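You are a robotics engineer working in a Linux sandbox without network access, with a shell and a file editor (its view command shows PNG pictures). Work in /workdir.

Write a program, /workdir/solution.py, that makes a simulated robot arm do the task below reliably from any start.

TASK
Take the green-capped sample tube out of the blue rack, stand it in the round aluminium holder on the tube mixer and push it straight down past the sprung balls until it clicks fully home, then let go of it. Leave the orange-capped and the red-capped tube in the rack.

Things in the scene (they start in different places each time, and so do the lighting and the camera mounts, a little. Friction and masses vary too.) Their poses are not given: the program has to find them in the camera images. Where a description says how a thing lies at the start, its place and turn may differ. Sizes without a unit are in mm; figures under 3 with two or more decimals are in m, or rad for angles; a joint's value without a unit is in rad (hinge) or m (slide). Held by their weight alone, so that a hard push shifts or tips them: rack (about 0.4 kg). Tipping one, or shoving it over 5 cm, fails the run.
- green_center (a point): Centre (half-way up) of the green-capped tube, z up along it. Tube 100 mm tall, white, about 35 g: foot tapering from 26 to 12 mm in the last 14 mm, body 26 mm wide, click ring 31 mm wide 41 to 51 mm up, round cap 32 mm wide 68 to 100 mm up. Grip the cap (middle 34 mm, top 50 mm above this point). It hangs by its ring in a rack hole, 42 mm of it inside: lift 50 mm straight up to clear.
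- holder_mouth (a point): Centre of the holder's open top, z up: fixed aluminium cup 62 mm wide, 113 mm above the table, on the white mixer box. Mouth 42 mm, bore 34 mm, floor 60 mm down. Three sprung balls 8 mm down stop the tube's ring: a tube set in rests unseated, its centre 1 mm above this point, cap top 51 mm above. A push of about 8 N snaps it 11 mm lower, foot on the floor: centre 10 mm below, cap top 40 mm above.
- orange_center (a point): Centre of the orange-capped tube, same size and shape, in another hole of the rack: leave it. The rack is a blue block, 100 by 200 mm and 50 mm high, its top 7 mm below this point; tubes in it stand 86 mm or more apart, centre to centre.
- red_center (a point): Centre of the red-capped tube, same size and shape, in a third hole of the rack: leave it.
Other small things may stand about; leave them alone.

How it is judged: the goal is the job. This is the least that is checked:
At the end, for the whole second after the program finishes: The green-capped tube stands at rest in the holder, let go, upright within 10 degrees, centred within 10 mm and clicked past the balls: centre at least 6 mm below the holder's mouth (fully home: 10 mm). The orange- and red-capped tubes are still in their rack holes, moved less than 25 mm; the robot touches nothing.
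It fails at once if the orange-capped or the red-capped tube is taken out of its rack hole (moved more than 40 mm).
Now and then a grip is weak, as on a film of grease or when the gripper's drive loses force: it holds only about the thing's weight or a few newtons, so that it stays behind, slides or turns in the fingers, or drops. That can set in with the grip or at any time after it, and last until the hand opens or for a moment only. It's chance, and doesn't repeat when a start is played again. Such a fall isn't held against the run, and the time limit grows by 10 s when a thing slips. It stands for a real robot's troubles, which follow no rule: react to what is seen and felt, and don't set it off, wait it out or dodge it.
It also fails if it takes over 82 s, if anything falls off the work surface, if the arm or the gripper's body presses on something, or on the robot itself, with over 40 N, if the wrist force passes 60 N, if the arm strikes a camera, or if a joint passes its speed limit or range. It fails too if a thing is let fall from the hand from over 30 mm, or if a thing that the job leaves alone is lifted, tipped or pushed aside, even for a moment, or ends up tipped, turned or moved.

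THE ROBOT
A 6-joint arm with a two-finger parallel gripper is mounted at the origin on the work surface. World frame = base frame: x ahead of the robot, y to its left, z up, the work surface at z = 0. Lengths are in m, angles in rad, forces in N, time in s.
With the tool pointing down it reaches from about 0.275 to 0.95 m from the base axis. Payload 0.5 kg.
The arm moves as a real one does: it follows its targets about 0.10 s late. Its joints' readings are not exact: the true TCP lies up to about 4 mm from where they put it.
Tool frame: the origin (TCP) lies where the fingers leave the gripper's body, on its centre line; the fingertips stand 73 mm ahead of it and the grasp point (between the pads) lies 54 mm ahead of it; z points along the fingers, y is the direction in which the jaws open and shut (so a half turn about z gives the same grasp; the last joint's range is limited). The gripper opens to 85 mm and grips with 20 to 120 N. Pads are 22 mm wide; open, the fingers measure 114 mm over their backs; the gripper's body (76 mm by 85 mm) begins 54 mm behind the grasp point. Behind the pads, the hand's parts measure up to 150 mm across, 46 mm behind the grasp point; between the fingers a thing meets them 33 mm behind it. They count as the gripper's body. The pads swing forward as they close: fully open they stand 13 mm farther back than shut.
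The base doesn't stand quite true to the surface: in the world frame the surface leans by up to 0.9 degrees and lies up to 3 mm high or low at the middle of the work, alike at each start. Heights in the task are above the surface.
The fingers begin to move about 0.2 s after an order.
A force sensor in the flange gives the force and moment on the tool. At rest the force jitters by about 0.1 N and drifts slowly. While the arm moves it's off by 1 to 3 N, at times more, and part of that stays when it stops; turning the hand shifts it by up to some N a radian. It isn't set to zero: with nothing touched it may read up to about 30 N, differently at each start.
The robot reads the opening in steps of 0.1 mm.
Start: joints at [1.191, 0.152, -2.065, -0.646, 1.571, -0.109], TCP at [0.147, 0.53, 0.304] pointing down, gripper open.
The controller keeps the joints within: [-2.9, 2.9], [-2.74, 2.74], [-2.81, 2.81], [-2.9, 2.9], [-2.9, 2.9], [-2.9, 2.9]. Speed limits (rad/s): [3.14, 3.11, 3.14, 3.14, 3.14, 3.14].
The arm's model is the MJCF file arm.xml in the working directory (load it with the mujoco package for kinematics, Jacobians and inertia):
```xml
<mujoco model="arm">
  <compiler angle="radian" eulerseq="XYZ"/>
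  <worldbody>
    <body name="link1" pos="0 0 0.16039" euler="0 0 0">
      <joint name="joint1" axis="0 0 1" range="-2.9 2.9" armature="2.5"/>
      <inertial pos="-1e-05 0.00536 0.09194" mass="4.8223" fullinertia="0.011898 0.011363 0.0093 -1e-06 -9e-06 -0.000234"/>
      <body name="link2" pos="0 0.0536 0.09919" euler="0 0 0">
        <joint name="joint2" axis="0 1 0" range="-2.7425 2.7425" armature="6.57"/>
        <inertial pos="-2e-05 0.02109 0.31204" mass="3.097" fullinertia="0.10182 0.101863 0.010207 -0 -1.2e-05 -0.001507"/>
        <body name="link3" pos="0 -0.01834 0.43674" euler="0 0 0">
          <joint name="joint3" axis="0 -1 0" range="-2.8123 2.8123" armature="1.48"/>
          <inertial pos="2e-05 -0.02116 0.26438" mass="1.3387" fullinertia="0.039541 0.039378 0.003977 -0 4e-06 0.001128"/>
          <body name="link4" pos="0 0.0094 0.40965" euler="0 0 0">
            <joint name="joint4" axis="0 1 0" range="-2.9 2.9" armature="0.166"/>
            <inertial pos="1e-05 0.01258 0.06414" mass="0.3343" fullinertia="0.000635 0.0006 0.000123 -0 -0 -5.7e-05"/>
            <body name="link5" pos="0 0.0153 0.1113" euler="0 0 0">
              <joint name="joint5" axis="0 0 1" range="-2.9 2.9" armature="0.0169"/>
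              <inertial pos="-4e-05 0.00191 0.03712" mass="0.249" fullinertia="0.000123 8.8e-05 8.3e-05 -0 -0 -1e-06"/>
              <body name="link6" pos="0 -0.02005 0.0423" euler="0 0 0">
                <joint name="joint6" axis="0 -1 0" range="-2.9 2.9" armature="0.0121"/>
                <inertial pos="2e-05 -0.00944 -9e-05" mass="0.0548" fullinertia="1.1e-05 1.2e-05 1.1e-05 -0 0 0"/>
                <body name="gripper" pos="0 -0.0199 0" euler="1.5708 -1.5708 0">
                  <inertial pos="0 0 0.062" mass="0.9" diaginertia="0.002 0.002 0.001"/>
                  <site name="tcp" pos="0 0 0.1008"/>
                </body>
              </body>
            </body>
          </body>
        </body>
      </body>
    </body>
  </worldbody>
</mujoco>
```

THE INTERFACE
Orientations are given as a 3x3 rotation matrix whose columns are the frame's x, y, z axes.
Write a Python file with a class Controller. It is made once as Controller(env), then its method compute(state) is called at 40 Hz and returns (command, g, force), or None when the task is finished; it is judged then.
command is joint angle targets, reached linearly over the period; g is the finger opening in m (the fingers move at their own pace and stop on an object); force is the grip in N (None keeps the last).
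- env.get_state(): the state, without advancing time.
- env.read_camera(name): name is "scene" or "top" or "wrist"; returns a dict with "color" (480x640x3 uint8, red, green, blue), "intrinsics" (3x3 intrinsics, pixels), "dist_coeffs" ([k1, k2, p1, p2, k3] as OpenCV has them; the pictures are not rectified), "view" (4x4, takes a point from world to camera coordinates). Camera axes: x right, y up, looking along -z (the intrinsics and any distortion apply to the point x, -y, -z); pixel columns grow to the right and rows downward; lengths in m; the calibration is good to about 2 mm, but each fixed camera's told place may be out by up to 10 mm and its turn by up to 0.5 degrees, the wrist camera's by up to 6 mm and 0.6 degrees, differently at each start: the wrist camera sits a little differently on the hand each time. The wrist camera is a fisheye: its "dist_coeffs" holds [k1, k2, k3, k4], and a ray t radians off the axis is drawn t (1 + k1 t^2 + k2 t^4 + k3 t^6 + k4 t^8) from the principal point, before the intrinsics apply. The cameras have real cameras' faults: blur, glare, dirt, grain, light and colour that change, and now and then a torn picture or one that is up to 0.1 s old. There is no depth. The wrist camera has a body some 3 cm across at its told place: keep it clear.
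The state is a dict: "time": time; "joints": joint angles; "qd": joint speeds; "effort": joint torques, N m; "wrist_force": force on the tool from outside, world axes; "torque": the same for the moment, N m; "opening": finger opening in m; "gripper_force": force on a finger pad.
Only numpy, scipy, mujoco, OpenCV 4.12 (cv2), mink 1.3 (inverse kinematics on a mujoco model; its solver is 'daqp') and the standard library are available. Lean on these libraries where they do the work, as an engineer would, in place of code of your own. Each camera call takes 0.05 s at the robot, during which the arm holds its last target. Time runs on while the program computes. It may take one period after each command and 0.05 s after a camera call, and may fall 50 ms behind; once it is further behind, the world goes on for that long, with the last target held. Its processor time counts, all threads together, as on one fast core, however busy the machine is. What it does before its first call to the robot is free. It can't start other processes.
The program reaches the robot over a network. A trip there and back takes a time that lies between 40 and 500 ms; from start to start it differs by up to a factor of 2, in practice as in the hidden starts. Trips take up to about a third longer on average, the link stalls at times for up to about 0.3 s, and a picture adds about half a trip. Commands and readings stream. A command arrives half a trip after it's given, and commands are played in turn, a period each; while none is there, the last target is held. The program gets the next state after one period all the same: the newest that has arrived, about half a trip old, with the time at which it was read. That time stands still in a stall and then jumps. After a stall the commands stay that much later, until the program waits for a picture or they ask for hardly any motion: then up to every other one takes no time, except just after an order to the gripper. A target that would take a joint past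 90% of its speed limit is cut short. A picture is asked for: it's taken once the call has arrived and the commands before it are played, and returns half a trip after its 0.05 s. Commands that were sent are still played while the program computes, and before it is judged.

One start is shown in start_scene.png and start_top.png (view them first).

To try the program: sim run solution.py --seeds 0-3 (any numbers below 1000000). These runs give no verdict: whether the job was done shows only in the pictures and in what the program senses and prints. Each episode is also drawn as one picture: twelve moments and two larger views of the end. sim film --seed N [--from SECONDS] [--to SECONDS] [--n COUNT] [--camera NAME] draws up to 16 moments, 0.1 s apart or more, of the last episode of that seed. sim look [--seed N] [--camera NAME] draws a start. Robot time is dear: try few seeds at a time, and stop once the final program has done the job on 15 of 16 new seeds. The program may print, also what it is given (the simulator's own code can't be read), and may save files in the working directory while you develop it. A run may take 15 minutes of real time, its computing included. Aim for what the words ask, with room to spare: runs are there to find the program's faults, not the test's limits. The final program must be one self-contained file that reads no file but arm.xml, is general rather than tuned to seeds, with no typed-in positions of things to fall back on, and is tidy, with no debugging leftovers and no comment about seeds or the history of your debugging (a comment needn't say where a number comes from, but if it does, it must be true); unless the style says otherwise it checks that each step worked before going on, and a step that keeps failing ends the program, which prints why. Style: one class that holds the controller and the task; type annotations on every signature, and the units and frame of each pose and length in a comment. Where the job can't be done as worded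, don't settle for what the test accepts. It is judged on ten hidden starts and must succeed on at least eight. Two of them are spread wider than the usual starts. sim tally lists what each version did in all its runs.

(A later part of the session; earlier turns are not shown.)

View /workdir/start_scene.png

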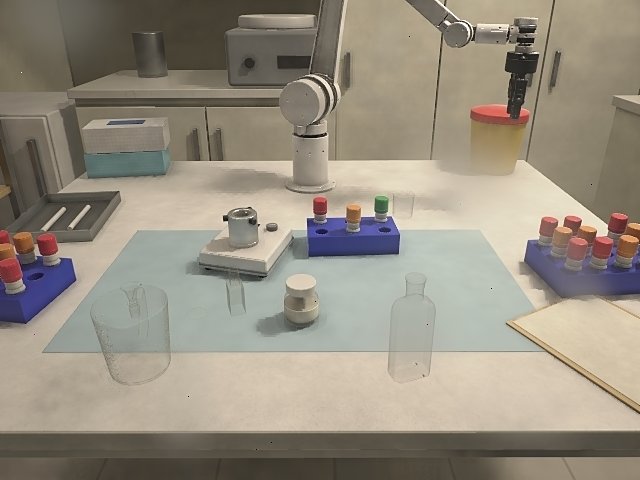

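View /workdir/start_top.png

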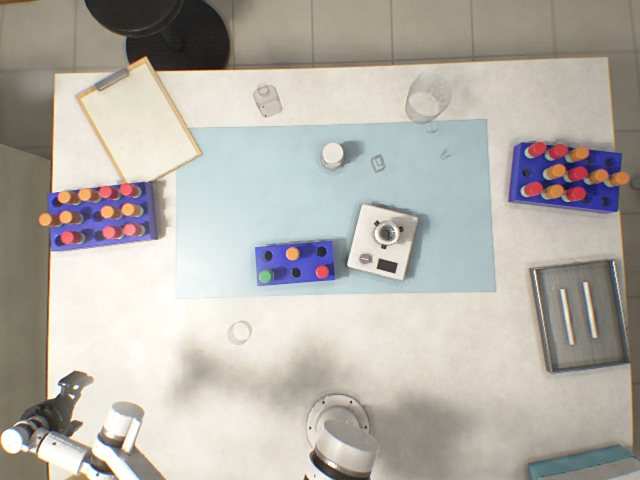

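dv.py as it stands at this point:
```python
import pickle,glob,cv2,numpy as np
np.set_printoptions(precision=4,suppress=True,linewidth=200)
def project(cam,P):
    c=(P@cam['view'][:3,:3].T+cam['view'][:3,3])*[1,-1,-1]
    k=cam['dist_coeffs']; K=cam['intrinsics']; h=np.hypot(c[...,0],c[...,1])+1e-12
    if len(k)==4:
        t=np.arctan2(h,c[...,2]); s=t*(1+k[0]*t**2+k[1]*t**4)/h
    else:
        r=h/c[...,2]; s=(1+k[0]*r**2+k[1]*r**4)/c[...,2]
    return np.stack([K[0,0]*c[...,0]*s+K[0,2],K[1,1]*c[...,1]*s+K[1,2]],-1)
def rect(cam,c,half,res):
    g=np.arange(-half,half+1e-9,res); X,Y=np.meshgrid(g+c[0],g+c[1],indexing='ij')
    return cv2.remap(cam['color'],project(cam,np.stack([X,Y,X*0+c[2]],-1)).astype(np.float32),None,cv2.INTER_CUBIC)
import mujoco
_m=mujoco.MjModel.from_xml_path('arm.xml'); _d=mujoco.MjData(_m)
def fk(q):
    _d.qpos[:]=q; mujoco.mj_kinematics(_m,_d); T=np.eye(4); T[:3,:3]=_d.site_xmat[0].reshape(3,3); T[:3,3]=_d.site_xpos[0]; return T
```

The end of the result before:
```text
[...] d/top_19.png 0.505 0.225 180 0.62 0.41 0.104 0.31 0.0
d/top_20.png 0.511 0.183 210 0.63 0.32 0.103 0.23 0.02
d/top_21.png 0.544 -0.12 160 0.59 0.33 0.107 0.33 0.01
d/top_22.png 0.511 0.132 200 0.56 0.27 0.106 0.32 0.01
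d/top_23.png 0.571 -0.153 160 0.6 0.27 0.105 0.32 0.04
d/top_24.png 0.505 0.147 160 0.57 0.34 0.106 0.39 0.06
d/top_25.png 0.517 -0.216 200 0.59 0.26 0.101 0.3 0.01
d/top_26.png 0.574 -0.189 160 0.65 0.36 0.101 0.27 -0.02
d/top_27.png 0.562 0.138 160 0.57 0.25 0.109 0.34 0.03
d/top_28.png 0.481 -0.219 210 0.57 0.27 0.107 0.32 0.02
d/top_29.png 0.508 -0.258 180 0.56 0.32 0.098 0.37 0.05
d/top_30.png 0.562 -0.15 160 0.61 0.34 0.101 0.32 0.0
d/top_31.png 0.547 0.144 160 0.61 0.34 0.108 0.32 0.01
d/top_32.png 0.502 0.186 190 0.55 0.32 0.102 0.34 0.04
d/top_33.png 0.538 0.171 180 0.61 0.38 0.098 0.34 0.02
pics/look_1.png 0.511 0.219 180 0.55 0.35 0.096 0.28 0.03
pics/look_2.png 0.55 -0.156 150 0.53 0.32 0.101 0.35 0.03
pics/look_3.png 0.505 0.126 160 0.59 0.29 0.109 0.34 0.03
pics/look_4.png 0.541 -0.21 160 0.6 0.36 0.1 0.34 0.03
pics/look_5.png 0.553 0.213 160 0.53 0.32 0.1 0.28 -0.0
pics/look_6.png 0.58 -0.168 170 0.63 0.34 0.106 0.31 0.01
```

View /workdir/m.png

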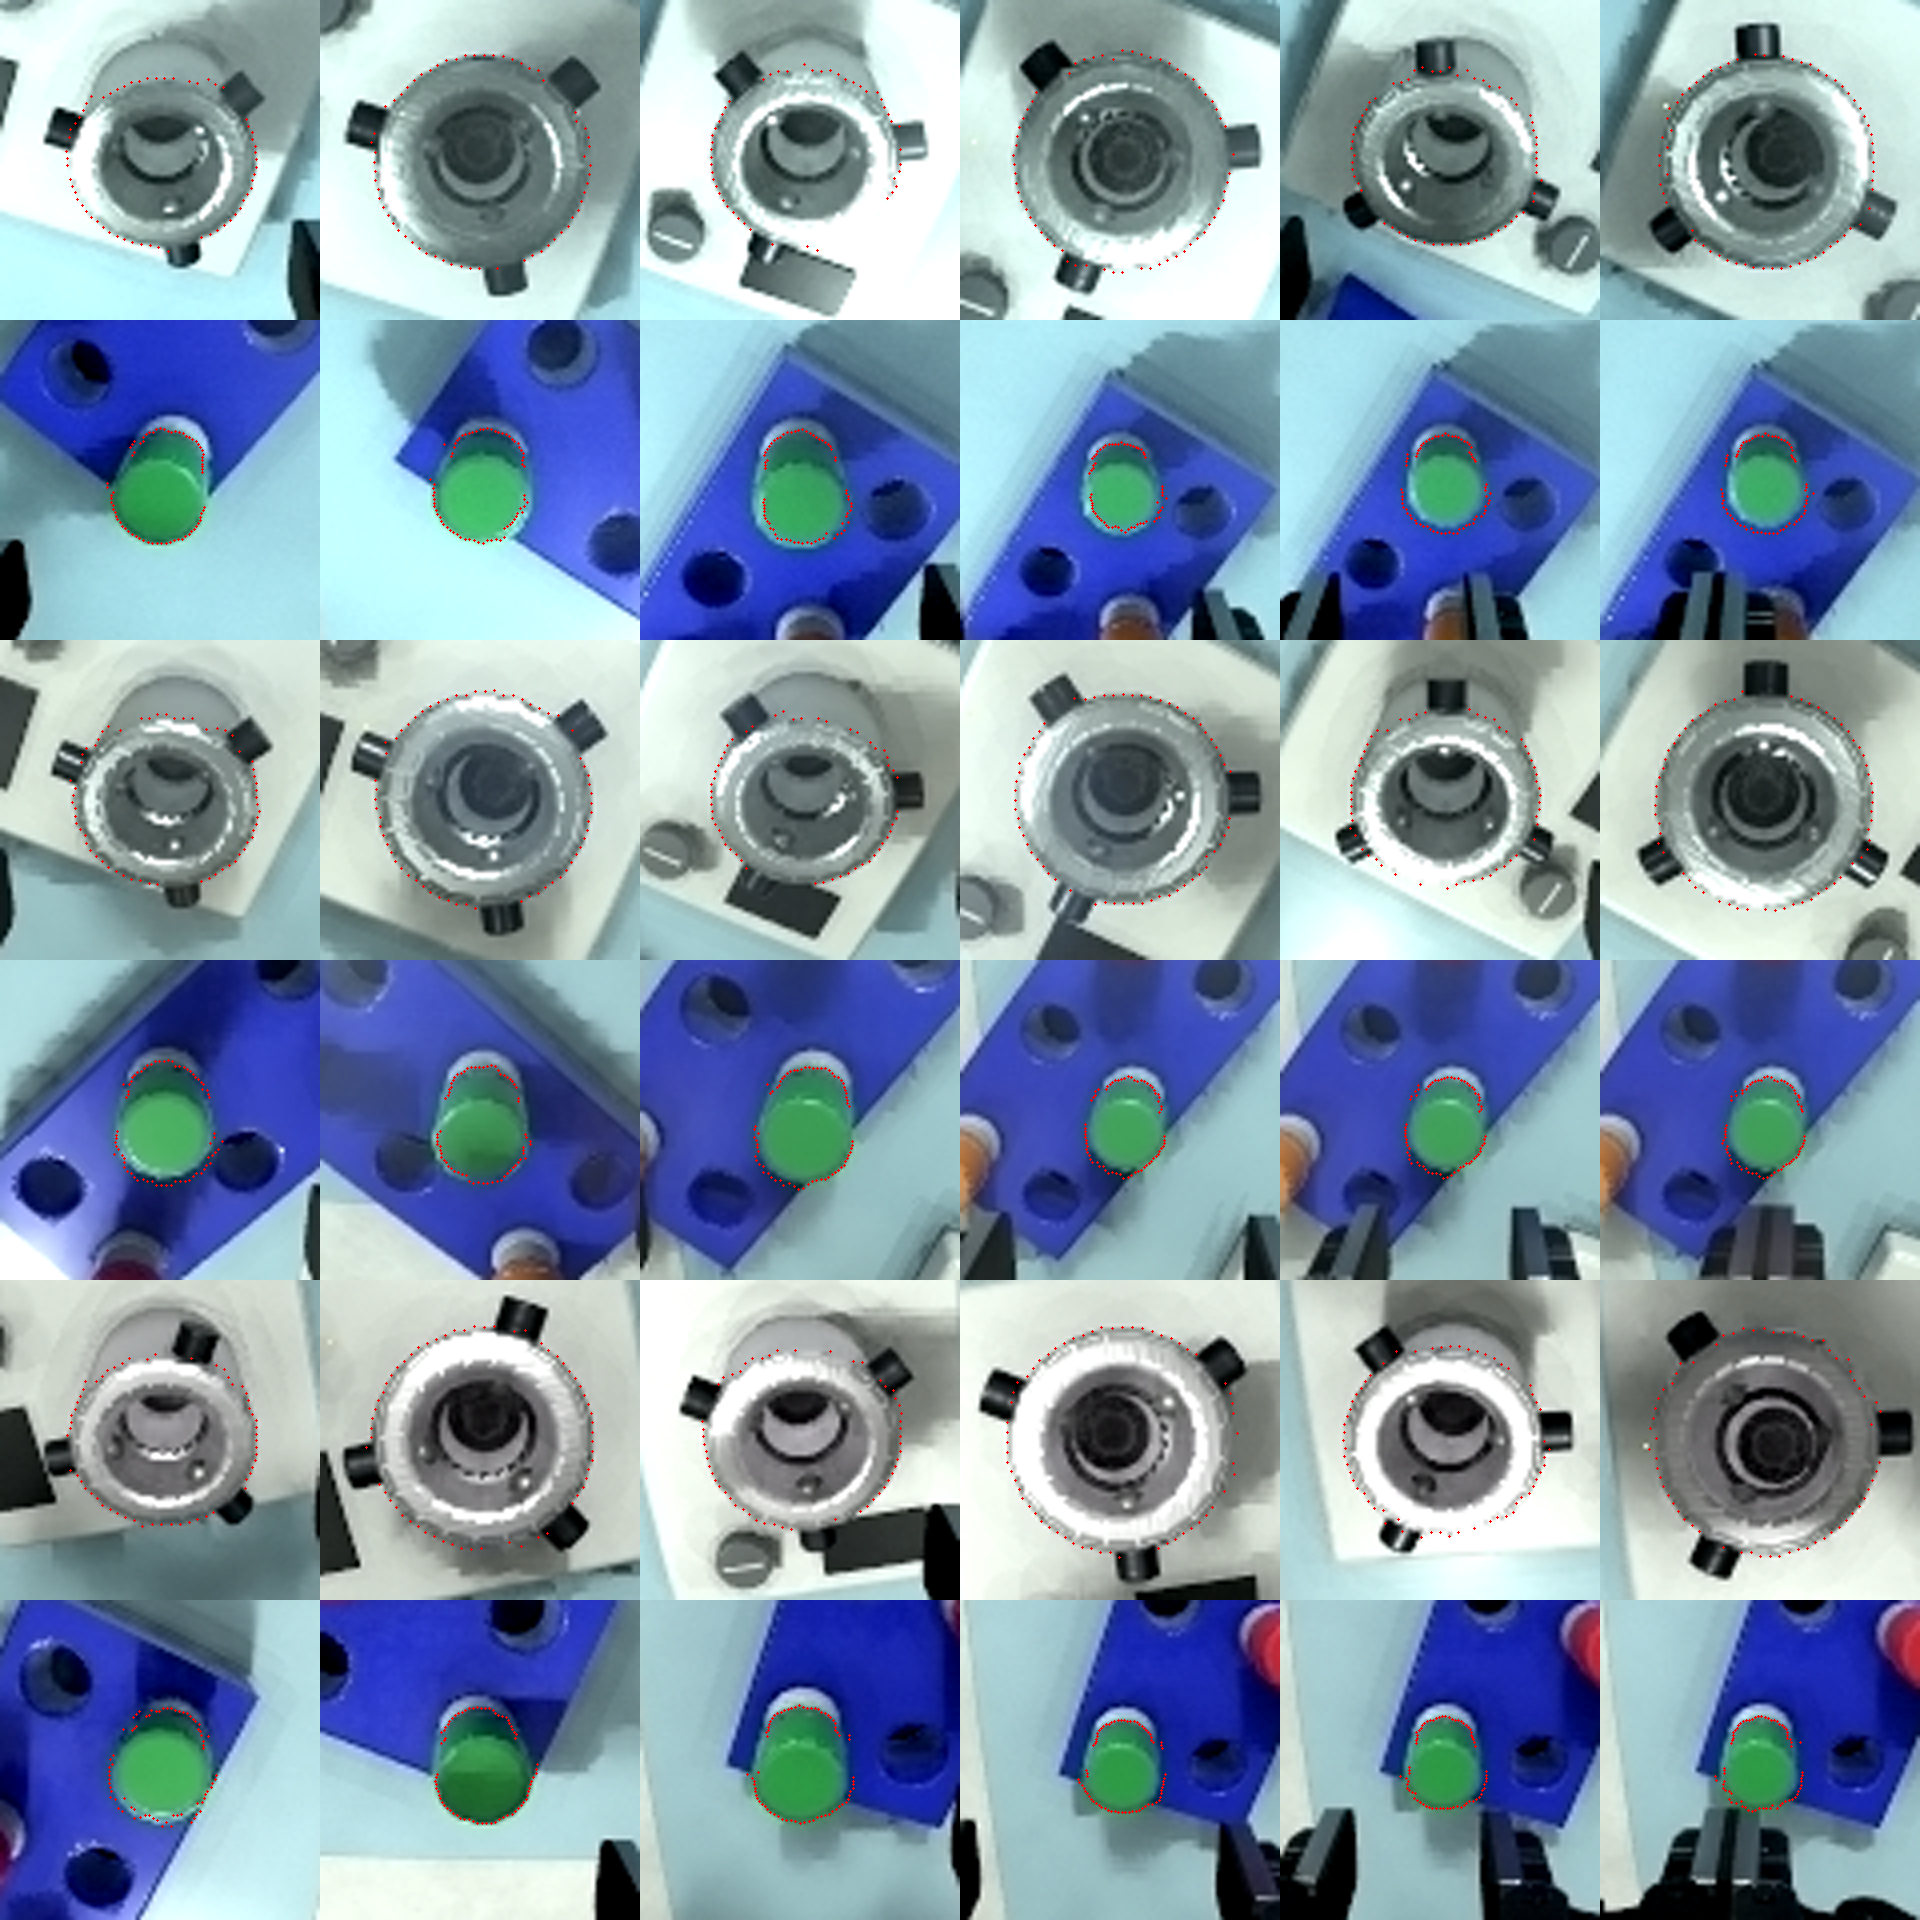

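```bash
cd /workdir; cat > solution.py <<'E'
from __future__ import annotations

from typing import Any, Callable, Generator

import cv2
import mink
import mujoco
import numpy as np
from scipy.optimize import least_squares
from scipy.spatial.transform import Rotation

Array = np.ndarray
Picture = dict[str, Any]
Step = Generator[None, None, Any]

PERIOD = 0.025
UP = np.array([0.0, 0.0, 1.0])
CAP_RADIUS = 0.016
CAP_TO_FOOT = 0.084
CAP_IN_RACK = 0.091
RIM_RADIUS = 0.031
MOUTH_HEIGHT = 0.113
CAP_RESTING = 0.035
CAP_SEATED = 0.024
BOX_HEIGHT = 0.05
GRIP_DEPTH = 0.060
GRIP_FORCE = 30.0


class Controller:
    def __init__(self, env: Any) -> None:
        cv2.setNumThreads(1)
        self.env = env
        self.model = mujoco.MjModel.from_xml_path("arm.xml")
        self.arm = mink.Configuration(self.model)
        self.tcp_task = mink.FrameTask("tcp", "site", position_cost=1.0, orientation_cost=0.3)
        self.patterns = [self.mixer_pattern(yaw) for yaw in np.radians(np.arange(0, 360, 10))]
        self.state = env.get_state()
        self.target = np.array(self.state["joints"])
        self.opening = 0.085
        self.camera_error = np.zeros(6)
        self.rim_views = []
        self.script = self.run()

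    def compute(self, state: dict[str, Any]) -> tuple[Array, float, float] | None:
        self.state = state
        try:
            next(self.script)
        except StopIteration:
            return None
        except RuntimeError as reason:
            self.report(f"gave up: {reason}")
            return None
        return self.target, self.opening, GRIP_FORCE

    def report(self, text: str) -> None:
        print(f"[{self.state['time']:5.1f} s] {text}")

    def run(self) -> Step:
        top = self.env.read_camera("top")
        self.mouth, self.mixer_yaw = self.find_mixer(top)
        cap = self.spot_green(top, np.array([0.55, 0, 0.1]), 0.45, 0.003)
        yaw = np.arctan2(self.mouth[1], self.mouth[0])
        for turn, back in ((1.5, 0.065), (0, 0), (-1.5, 0.065)):
            pose = self.hand_down(self.mouth + 0.11 * UP, yaw + turn) @ self.pose([-back, 0, 0])
            yield from self.move(pose)
            picture = yield from self.look()
            seen = self.find_rim(picture, self.mouth)
            self.rim_views.append((picture, seen))
            self.mouth = np.r_[seen[:2], MOUTH_HEIGHT]
        self.calibrate()
        yaw = np.arctan2(cap[1], cap[0])
        views = []
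        for turn in (-1.5, 0):
            yield from self.move(self.hand_down(cap + 0.125 * UP, yaw + turn))
            picture = self.corrected((yield from self.look()))
            cap = self.spot_green(picture, np.r_[cap[:2], CAP_IN_RACK], 0.07, 0.001)
            seen, share = self.fit_outline(picture, cap, UP, CAP_RADIUS, 0.015, (0.008, 0.004, 0.003))
            views.append((picture, seen))
            print(seen, share)
        prior = self.mouth[2] - MOUTH_HEIGHT + CAP_IN_RACK
        fit = least_squares(lambda x: np.r_[np.concatenate([self.misfit(p, s, x, 0.001, 0.015) for p, s in views]), (x[2] - prior) / 0.003], cap)
        cap = fit.x
        print("cap", cap, fit.fun)
        self.opening = 0.058
        grasp = self.hand_down(cap + GRIP_DEPTH * UP, yaw)
        yield from self.move(self.pose(0.05 * UP) @ grasp)
        yield from self.move(grasp, 0.08)
        yield from self.settle()
        yield from self.look()
        self.opening = 0.0
        yield from self.hold(1.0)
        yield from self.look()
        yield from self.move(self.pose(0.055 * UP) @ grasp, 0.06)
        yield from self.move(self.pose(0.135 * UP) @ grasp, 0.2)
        yield from self.look()
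        above = self.hand_down(self.mouth + (CAP_TO_FOOT + GRIP_DEPTH + 0.025) * UP, yaw)
        yield from self.move(above)
        yield from self.look()
        yield from self.settle()
        zero = self.state["wrist_force"].copy()
        seated = self.hand_down(self.mouth + (CAP_SEATED + GRIP_DEPTH) * UP, yaw)
        yield from self.move(self.pose(0.018 * UP) @ seated, 0.03)
        yield from self.look()
        yield from self.move(self.pose(-0.006 * UP) @ seated, 0.004, lambda: self.state["wrist_force"][2] - zero[2] > 16, ramp=0.2)
        yield from self.hold(1.0)
        yield from self.look()
        self.opening = 0.058
        yield from self.hold(1.0)
        yield from self.look()
        yield from self.move(self.pose(0.06 * UP) @ seated, 0.1)
        yield from self.look()

    def calibrate(self) -> None:
        def misfits(x: Array) -> Array:
            self.camera_error = x[3:]
            seen = [self.misfit(self.corrected(p), self.carried_over(p, s), x[:3], 0.0005, 0.003) for p, s in self.rim_views]
            return np.concatenate(seen + [x[3:6] / 0.003, x[6:] / 0.005, [(x[2] - MOUTH_HEIGHT) / 0.004]])
        fit = least_squares(misfits, np.r_[self.mouth, np.zeros(6)])
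        self.mouth, self.camera_error = fit.x[:3], fit.x[3:]
        print("cal", (fit.x * 1000).round(1), fit.fun.round(1))

    def carried_over(self, picture: Picture, point: Array) -> Array:
        return (np.linalg.inv(self.corrected(picture)["view"]) @ picture["view"] @ np.r_[point, 1])[:3]

    def corrected(self, picture: Picture) -> Picture:
        shift = self.pose(self.camera_error[:3], Rotation.from_rotvec(self.camera_error[3:]).as_matrix())
        return {**picture, "view": np.linalg.inv(shift) @ picture["view"]}

    def misfit(self, picture: Picture, seen: Array, point: Array, across: float, along: float) -> Array:
        ray = self.unit(seen - self.eye(picture))
        depth = (point - seen) @ ray
        return np.r_[(point - seen - depth * ray) / across, depth / along]

    # Vision

    def look(self) -> Step:
        yield from self.hold(0.5)
        return self.env.read_camera("wrist")

    @staticmethod
    def eye(picture: Picture) -> Array:
        return np.linalg.inv(picture["view"])[:3, 3]

    @staticmethod
    def sample(picture: Picture, points: Array) -> Array:
        view = picture["view"]
        local = ((points @ view[:3, :3].T + view[:3, 3]) * [1, -1, -1]).reshape(1, -1, 3)
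        lens = np.asarray(picture["dist_coeffs"], float)
        project = cv2.fisheye.projectPoints if len(lens) == 4 else cv2.projectPoints
        pixels = project(local, np.zeros(3), np.zeros(3), picture["intrinsics"], lens)[0]
        pixels = pixels.reshape(*points.shape[:2], 2).astype(np.float32)
        return cv2.remap(picture["color"], pixels, None, cv2.INTER_CUBIC, borderMode=cv2.BORDER_REPLICATE).astype(np.float32)

    @staticmethod
    def grid(centre: Array, half: float, step: float) -> Array:
        ticks = np.arange(-round(half / step), round(half / step) + 1) * step
        x, y = np.meshgrid(ticks, ticks, indexing="ij")
        return centre + np.dstack([x, y, 0 * x])

    @staticmethod
    def detail(grey: Array) -> Array:
        return grey - cv2.GaussianBlur(grey, None, 6)

    def mixer_pattern(self, yaw: float) -> tuple[Array, Array]:
        z = self.grid(np.zeros(3), 0.121, 0.001) @ [1, 1j, 0] * np.exp(-1j * yaw)
        r = abs(z)
        plungers = (r > RIM_RADIUS) & (r < 0.043) & (np.cos(3 * np.angle(z)) > 0.88)
        holder = 0.5 * ((r > 0.020) & (r < RIM_RADIUS)) - 0.7 * (r < 0.017) - 1.2 * plungers
        lid = (abs(z.real - 0.020) < 0.080) & (abs(z.imag) < 0.070)
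        display = (abs(z.real - 0.076) < 0.014) & (abs(z.imag - 0.024) < 0.025)
        knob = abs(z - (0.076 - 0.035j)) < 0.014
        holder, box = (self.detail(cv2.resize(np.float32(layer), (81, 81), interpolation=cv2.INTER_AREA))
                       for layer in (holder, 0.3 * lid - 1.0 * display - 0.6 * knob))
        return holder[24:-24, 24:-24], box

    def find_mixer(self, picture: Picture) -> tuple[Array, float] | None:
        points = self.grid(np.array([0.55, 0, 0]), 0.54, 0.003)[40:-40]
        upper, lower = (self.detail(self.sample(picture, points + z * UP).mean(2)) for z in (MOUTH_HEIGHT, BOX_HEIGHT))
        rings = [cv2.matchTemplate(upper[24:-24, 24:-24], ring, cv2.TM_CCOEFF_NORMED) for ring, _ in self.patterns[:12]]
        scores = np.array([rings[k % 12] + cv2.matchTemplate(lower, box, cv2.TM_CCOEFF_NORMED)
                           for k, (_, box) in enumerate(self.patterns)]) / 2
        k, i, j = np.unravel_index(scores.argmax(), scores.shape)
        print("mixer", scores.max())
        return points[i + 40, j + 40] + MOUTH_HEIGHT * UP, np.radians(10.0 * k)

    def spot_green(self, picture: Picture, centre: Array, half: float, step: float) -> Array | None:
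        points = self.grid(centre, half, step)
        red, green, blue = cv2.split(self.sample(picture, points))
        score = cv2.GaussianBlur((green - np.maximum(red, blue)) / (green + 25), None, 0.007 / step)
        print("green", score.max())
        return points[np.unravel_index(score.argmax(), score.shape)]

    def find_rim(self, picture: Picture, guess: Array) -> Array | None:
        points = self.grid(guess, 0.08, 0.001)
        grey = cv2.GaussianBlur(self.sample(picture, points).mean(2), None, 0.8)
        slope = np.dstack(np.gradient(grey))
        slope /= np.sqrt((slope**2).sum(2, keepdims=True) + 100)
        offsets = self.grid(np.zeros(3), 0.038, 0.001)[..., :2]
        r = np.linalg.norm(offsets, axis=2, keepdims=True) + 1e-9
        found = []
        for scale in np.arange(0.9, 1.11, 0.025):
            rings = np.exp(-0.5 * ((r - RIM_RADIUS * scale) / 0.0008) ** 2) + 0.7 * np.exp(-0.5 * ((r - 0.021 * scale) / 0.0012) ** 2)
            _, score, _, (j, i) = cv2.minMaxLoc(cv2.matchTemplate(slope, np.float32(rings / rings.sum() * offsets / r), cv2.TM_CCORR))
            found.append((score, scale, i + 38, j + 38))
        score, scale, i, j = max(found)
        eye = self.eye(picture)
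        centre, share = self.fit_outline(picture, eye + (points[i, j] - eye) / scale, UP, RIM_RADIUS, 0.0, (0.003, 0.002))
        print("rim", score, centre, share)
        return centre

    def fit_outline(self, picture: Picture, centre: Array, axis: Array, radius: float, half_length: float, spans: tuple[float, ...]) -> tuple[Array, float]:
        angles = np.linspace(0, 2 * np.pi, 72, endpoint=False)
        for span in spans:
            sight = centre - self.eye(picture)
            ray = self.unit(sight)
            side = self.unit(np.cross(ray, [1, 0, 0]))
            normals = outward = np.outer(np.cos(angles), side) + np.outer(np.sin(angles), np.cross(ray, side))
            for _ in range(3):
                lean = normals @ axis
                edge = np.outer(np.sign(lean) * half_length, axis) + radius * self.unit(normals - np.outer(lean, axis))
                normals = self.unit(outward - np.outer((edge * outward).sum(1) / ((sight + edge) @ ray), ray))
            steps = np.arange(-span, span, 0.0002)
            colours = self.sample(picture, (centre + edge)[:, None] + steps[:, None] * normals[:, None])
            red, green, _ = cv2.split(cv2.GaussianBlur(colours, (0, 1), 2.0))
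            strength = np.gradient(green, axis=1)
            if half_length:
                hue = cv2.GaussianBlur((green - red) / (green + red + 60), (0, 1), 3.0)
                strength = -100 * np.gradient(hue, axis=1) * (abs(strength) + 1)
            best = strength.argmax(1)
            clear = (strength.max(1) > 0.6) & (best > 1) & (best < len(steps) - 2)
            fit = least_squares(lambda x: np.r_[normals[clear] @ x - steps[best[clear]], x @ ray / 30] / 0.0005,
                                np.zeros(3), loss="cauchy", x_scale=0.001)
            centre = centre + fit.x
        return centre, (abs(fit.fun[:-1]) < 1.5).sum() / len(angles)

    # Motion

    @staticmethod
    def unit(vectors: Array) -> Array:
        return vectors / np.linalg.norm(vectors, axis=-1, keepdims=True)

    @staticmethod
    def pose(position: Array, rotation: Array = np.eye(3)) -> Array:
        pose = np.eye(4)
        pose[:3, :3], pose[:3, 3] = rotation, position
        return pose

    def hand_down(self, position: Array, yaw: float) -> Array:
        return self.pose(position, Rotation.from_euler("xz", [np.pi, yaw]).as_matrix())

    def tcp(self, joints: Array) -> Array:
        self.arm.update(joints)
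        return self.arm.get_transform_frame_to_world("tcp", "site").as_matrix()

    def solve(self, pose: Array, joints: Array) -> Array:
        self.arm.update(joints)
        self.tcp_task.set_target(mink.SE3.from_matrix(pose))
        for _ in range(2):
            self.arm.integrate_inplace(mink.solve_ik(self.arm, [self.tcp_task], 1.0, "daqp", 1e-8, limits=[]), 1.0)
        return self.arm.q

    def move(self, goal: Array, speed: float = 0.4, stop: Callable[[], bool] | None = None, ramp: float = 0.4) -> Step:
        start = self.tcp(self.target)
        shift = goal[:3, 3] - start[:3, 3]
        turn = Rotation.from_matrix(goal[:3, :3] @ start[:3, :3].T).as_rotvec()
        cruise = max(np.linalg.norm(shift) / speed, np.linalg.norm(turn) / 1.8, 0.1)
        rate = np.convolve(np.ones(int(np.ceil(cruise / PERIOD))), np.hanning(int(ramp / PERIOD) + 2))
        for share in np.cumsum(rate) / rate.sum():
            if stop and stop():
                return False
            pose = self.pose(start[:3, 3] + share * shift, Rotation.from_rotvec(share * turn).as_matrix() @ start[:3, :3])
            self.target = self.solve(pose, self.target)
            yield
        return True

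    def hold(self, seconds: float) -> Step:
        for _ in range(round(seconds / PERIOD)):
            yield

    def settle(self) -> Step:
        for _ in range(80):
            if np.linalg.norm((self.tcp(self.state["joints"]) - self.tcp(self.target))[:3, 3]) < 0.0007:
                return
            yield
E
cat > wrap.txt <<'E'

import pickle as _pk, time as _t
np.set_printoptions(precision=4,suppress=True,linewidth=200)
_Base=Controller
class _Env:
    def __init__(s,env): s.e=env; s.pics=[]
    def get_state(s): return s.e.get_state()
    def read_camera(s,n):
        p=s.e.read_camera(n); s.pics.append({**p,'name':n,'state':s.e.get_state()}); return p
class Controller(_Base):
    def __init__(s,env):
        s._env=_Env(env); s._log=[]; super().__init__(s._env)
    def compute(s,st):
        r=super().compute(st); s._log.append((st,s.target.copy(),s.opening))
        if r is None or (len(s._log)%200==0):
            if not hasattr(s,'_f'): s._f=f'd/r_{_t.time():.0f}.pkl'
        if r is None:
            _pk.dump((s._env.pics,s._log,{k:v for k,v in vars(s).items() if isinstance(v,(np.ndarray,float))}),open(s._f,'wb')); print(s._f)
        return r
E
cat > tr.py <<'E'
import sys
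from dv import *
f=sys.argv[1]; t0,t1,n=float(sys.argv[2]),float(sys.argv[3]),int(sys.argv[4])
p,l,v=pickle.load(open(f,'rb')); z=None
for i,(st,q,g) in enumerate(l):
    if t0<=st['time']<=t1 and i%n==0:
        if z is None: z=st['wrist_force'],st['torque']
        print(f"{st['time']:.2f}",((fk(q)[:3,3]-v['mouth'])*1000).round(1),((fk(st['joints'])[:3,3]-v['mouth'])*1000).round(1),(st['wrist_force']-z[0]).round(1),(st['torque']-z[1]).round(2),g,round(st['opening'],4),round(st['gripper_force'],1))
E
cat solution.py wrap.txt > dev.py; time sim run dev.py --seeds 11; sim run dev.py --seeds 2
```

```text
seed 11: ran (40.06 s, 0.23 s of it while the program computed)
  peaks (forces smoothed over 0.04 s; joint_speed as a share of its limit): {'wrist_N': 31.17, 'joint_speed': 0.58}
  printed:
    mixer 0.6260531
    green 0.22940151
    rim 0.5005908608436584 [ 0.4985 -0.144   0.1077] 0.8472222222222222
    rim 0.36175721883773804 [ 0.4924 -0.1386  0.1077] 0.5694444444444444
    rim 0.505640983581543 [ 0.4962 -0.1333  0.1084] 0.8333333333333334
    cal [ 497.8 -138.3  110.1   -2.2    3.7    2.9    2.     0.3    3.1] [-0.2  0.6 -0.  -0.3 -0.3 -0.7  0.  -0.3  0.5  0.1  0.   0.  -0.7  1.2  1.   0.4  0.1  0.6 -0.7]
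    green 0.3669356
    [0.5923 0.1657 0.0835] 0.7777777777777778
    green 0.30849603
    [0.5888 0.1632 0.0843] 0.7083333333333334
    cap [0.5917 0.1636 0.0894] [-0.7639  0.1598  0.0794 -0.4147  0.7537 -0.1524 -0.2801 -0.3923  0.4521]
    d/r_1799220253.pkl
seed 11 drawn, picture: /workdir/pics/film_6_11.png
1 run
seed 2: ran (37.21 s, 0.21 s of it while the program computed)
  peaks (forces smoothed over 0.04 s; joint_speed as a share of its limit): {'wrist_N': 24.41, 'joint_speed': 0.58}
  printed:
    mixer 0.52335703
    green 0.2743203
    rim 0.47384828329086304 [ 0.5431 -0.1628  0.1096] 0.8055555555555556
    rim 0.3403795659542084 [ 0.5393 -0.1574  0.1095] 0.5694444444444444
    rim 0.43687352538108826 [ 0.5421 -0.1537  0.1099] 0.7916666666666666
    cal [ 543.1 -158.   110.7   -1.3    3.3    2.4    1.6   -0.5    4.1] [-0.1  1.1 -0.1  0.1 -0.8 -1.1  0.1  0.   0.9  0.1  0.1  0.2 -0.4  1.1  0.8  0.3 -0.1  0.8 -0.6]
    green 0.31095928
    [0.4219 0.0476 0.0987] 0.75
    green 0.29391548
    [0.4212 0.0489 0.0926] 0.5
    cap [0.4213 0.0495 0.092 ] [-0.2443 -0.603  -0.2189  0.4673  0.2469  0.5918 -0.1164  0.0339  1.0992]
    d/r_1799220412.pkl
seed 2 drawn, picture: /workdir/pics/film_7_2.png
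1 run

real	2m41.994s
user	0m0.021s
sys	0m0.007s
```

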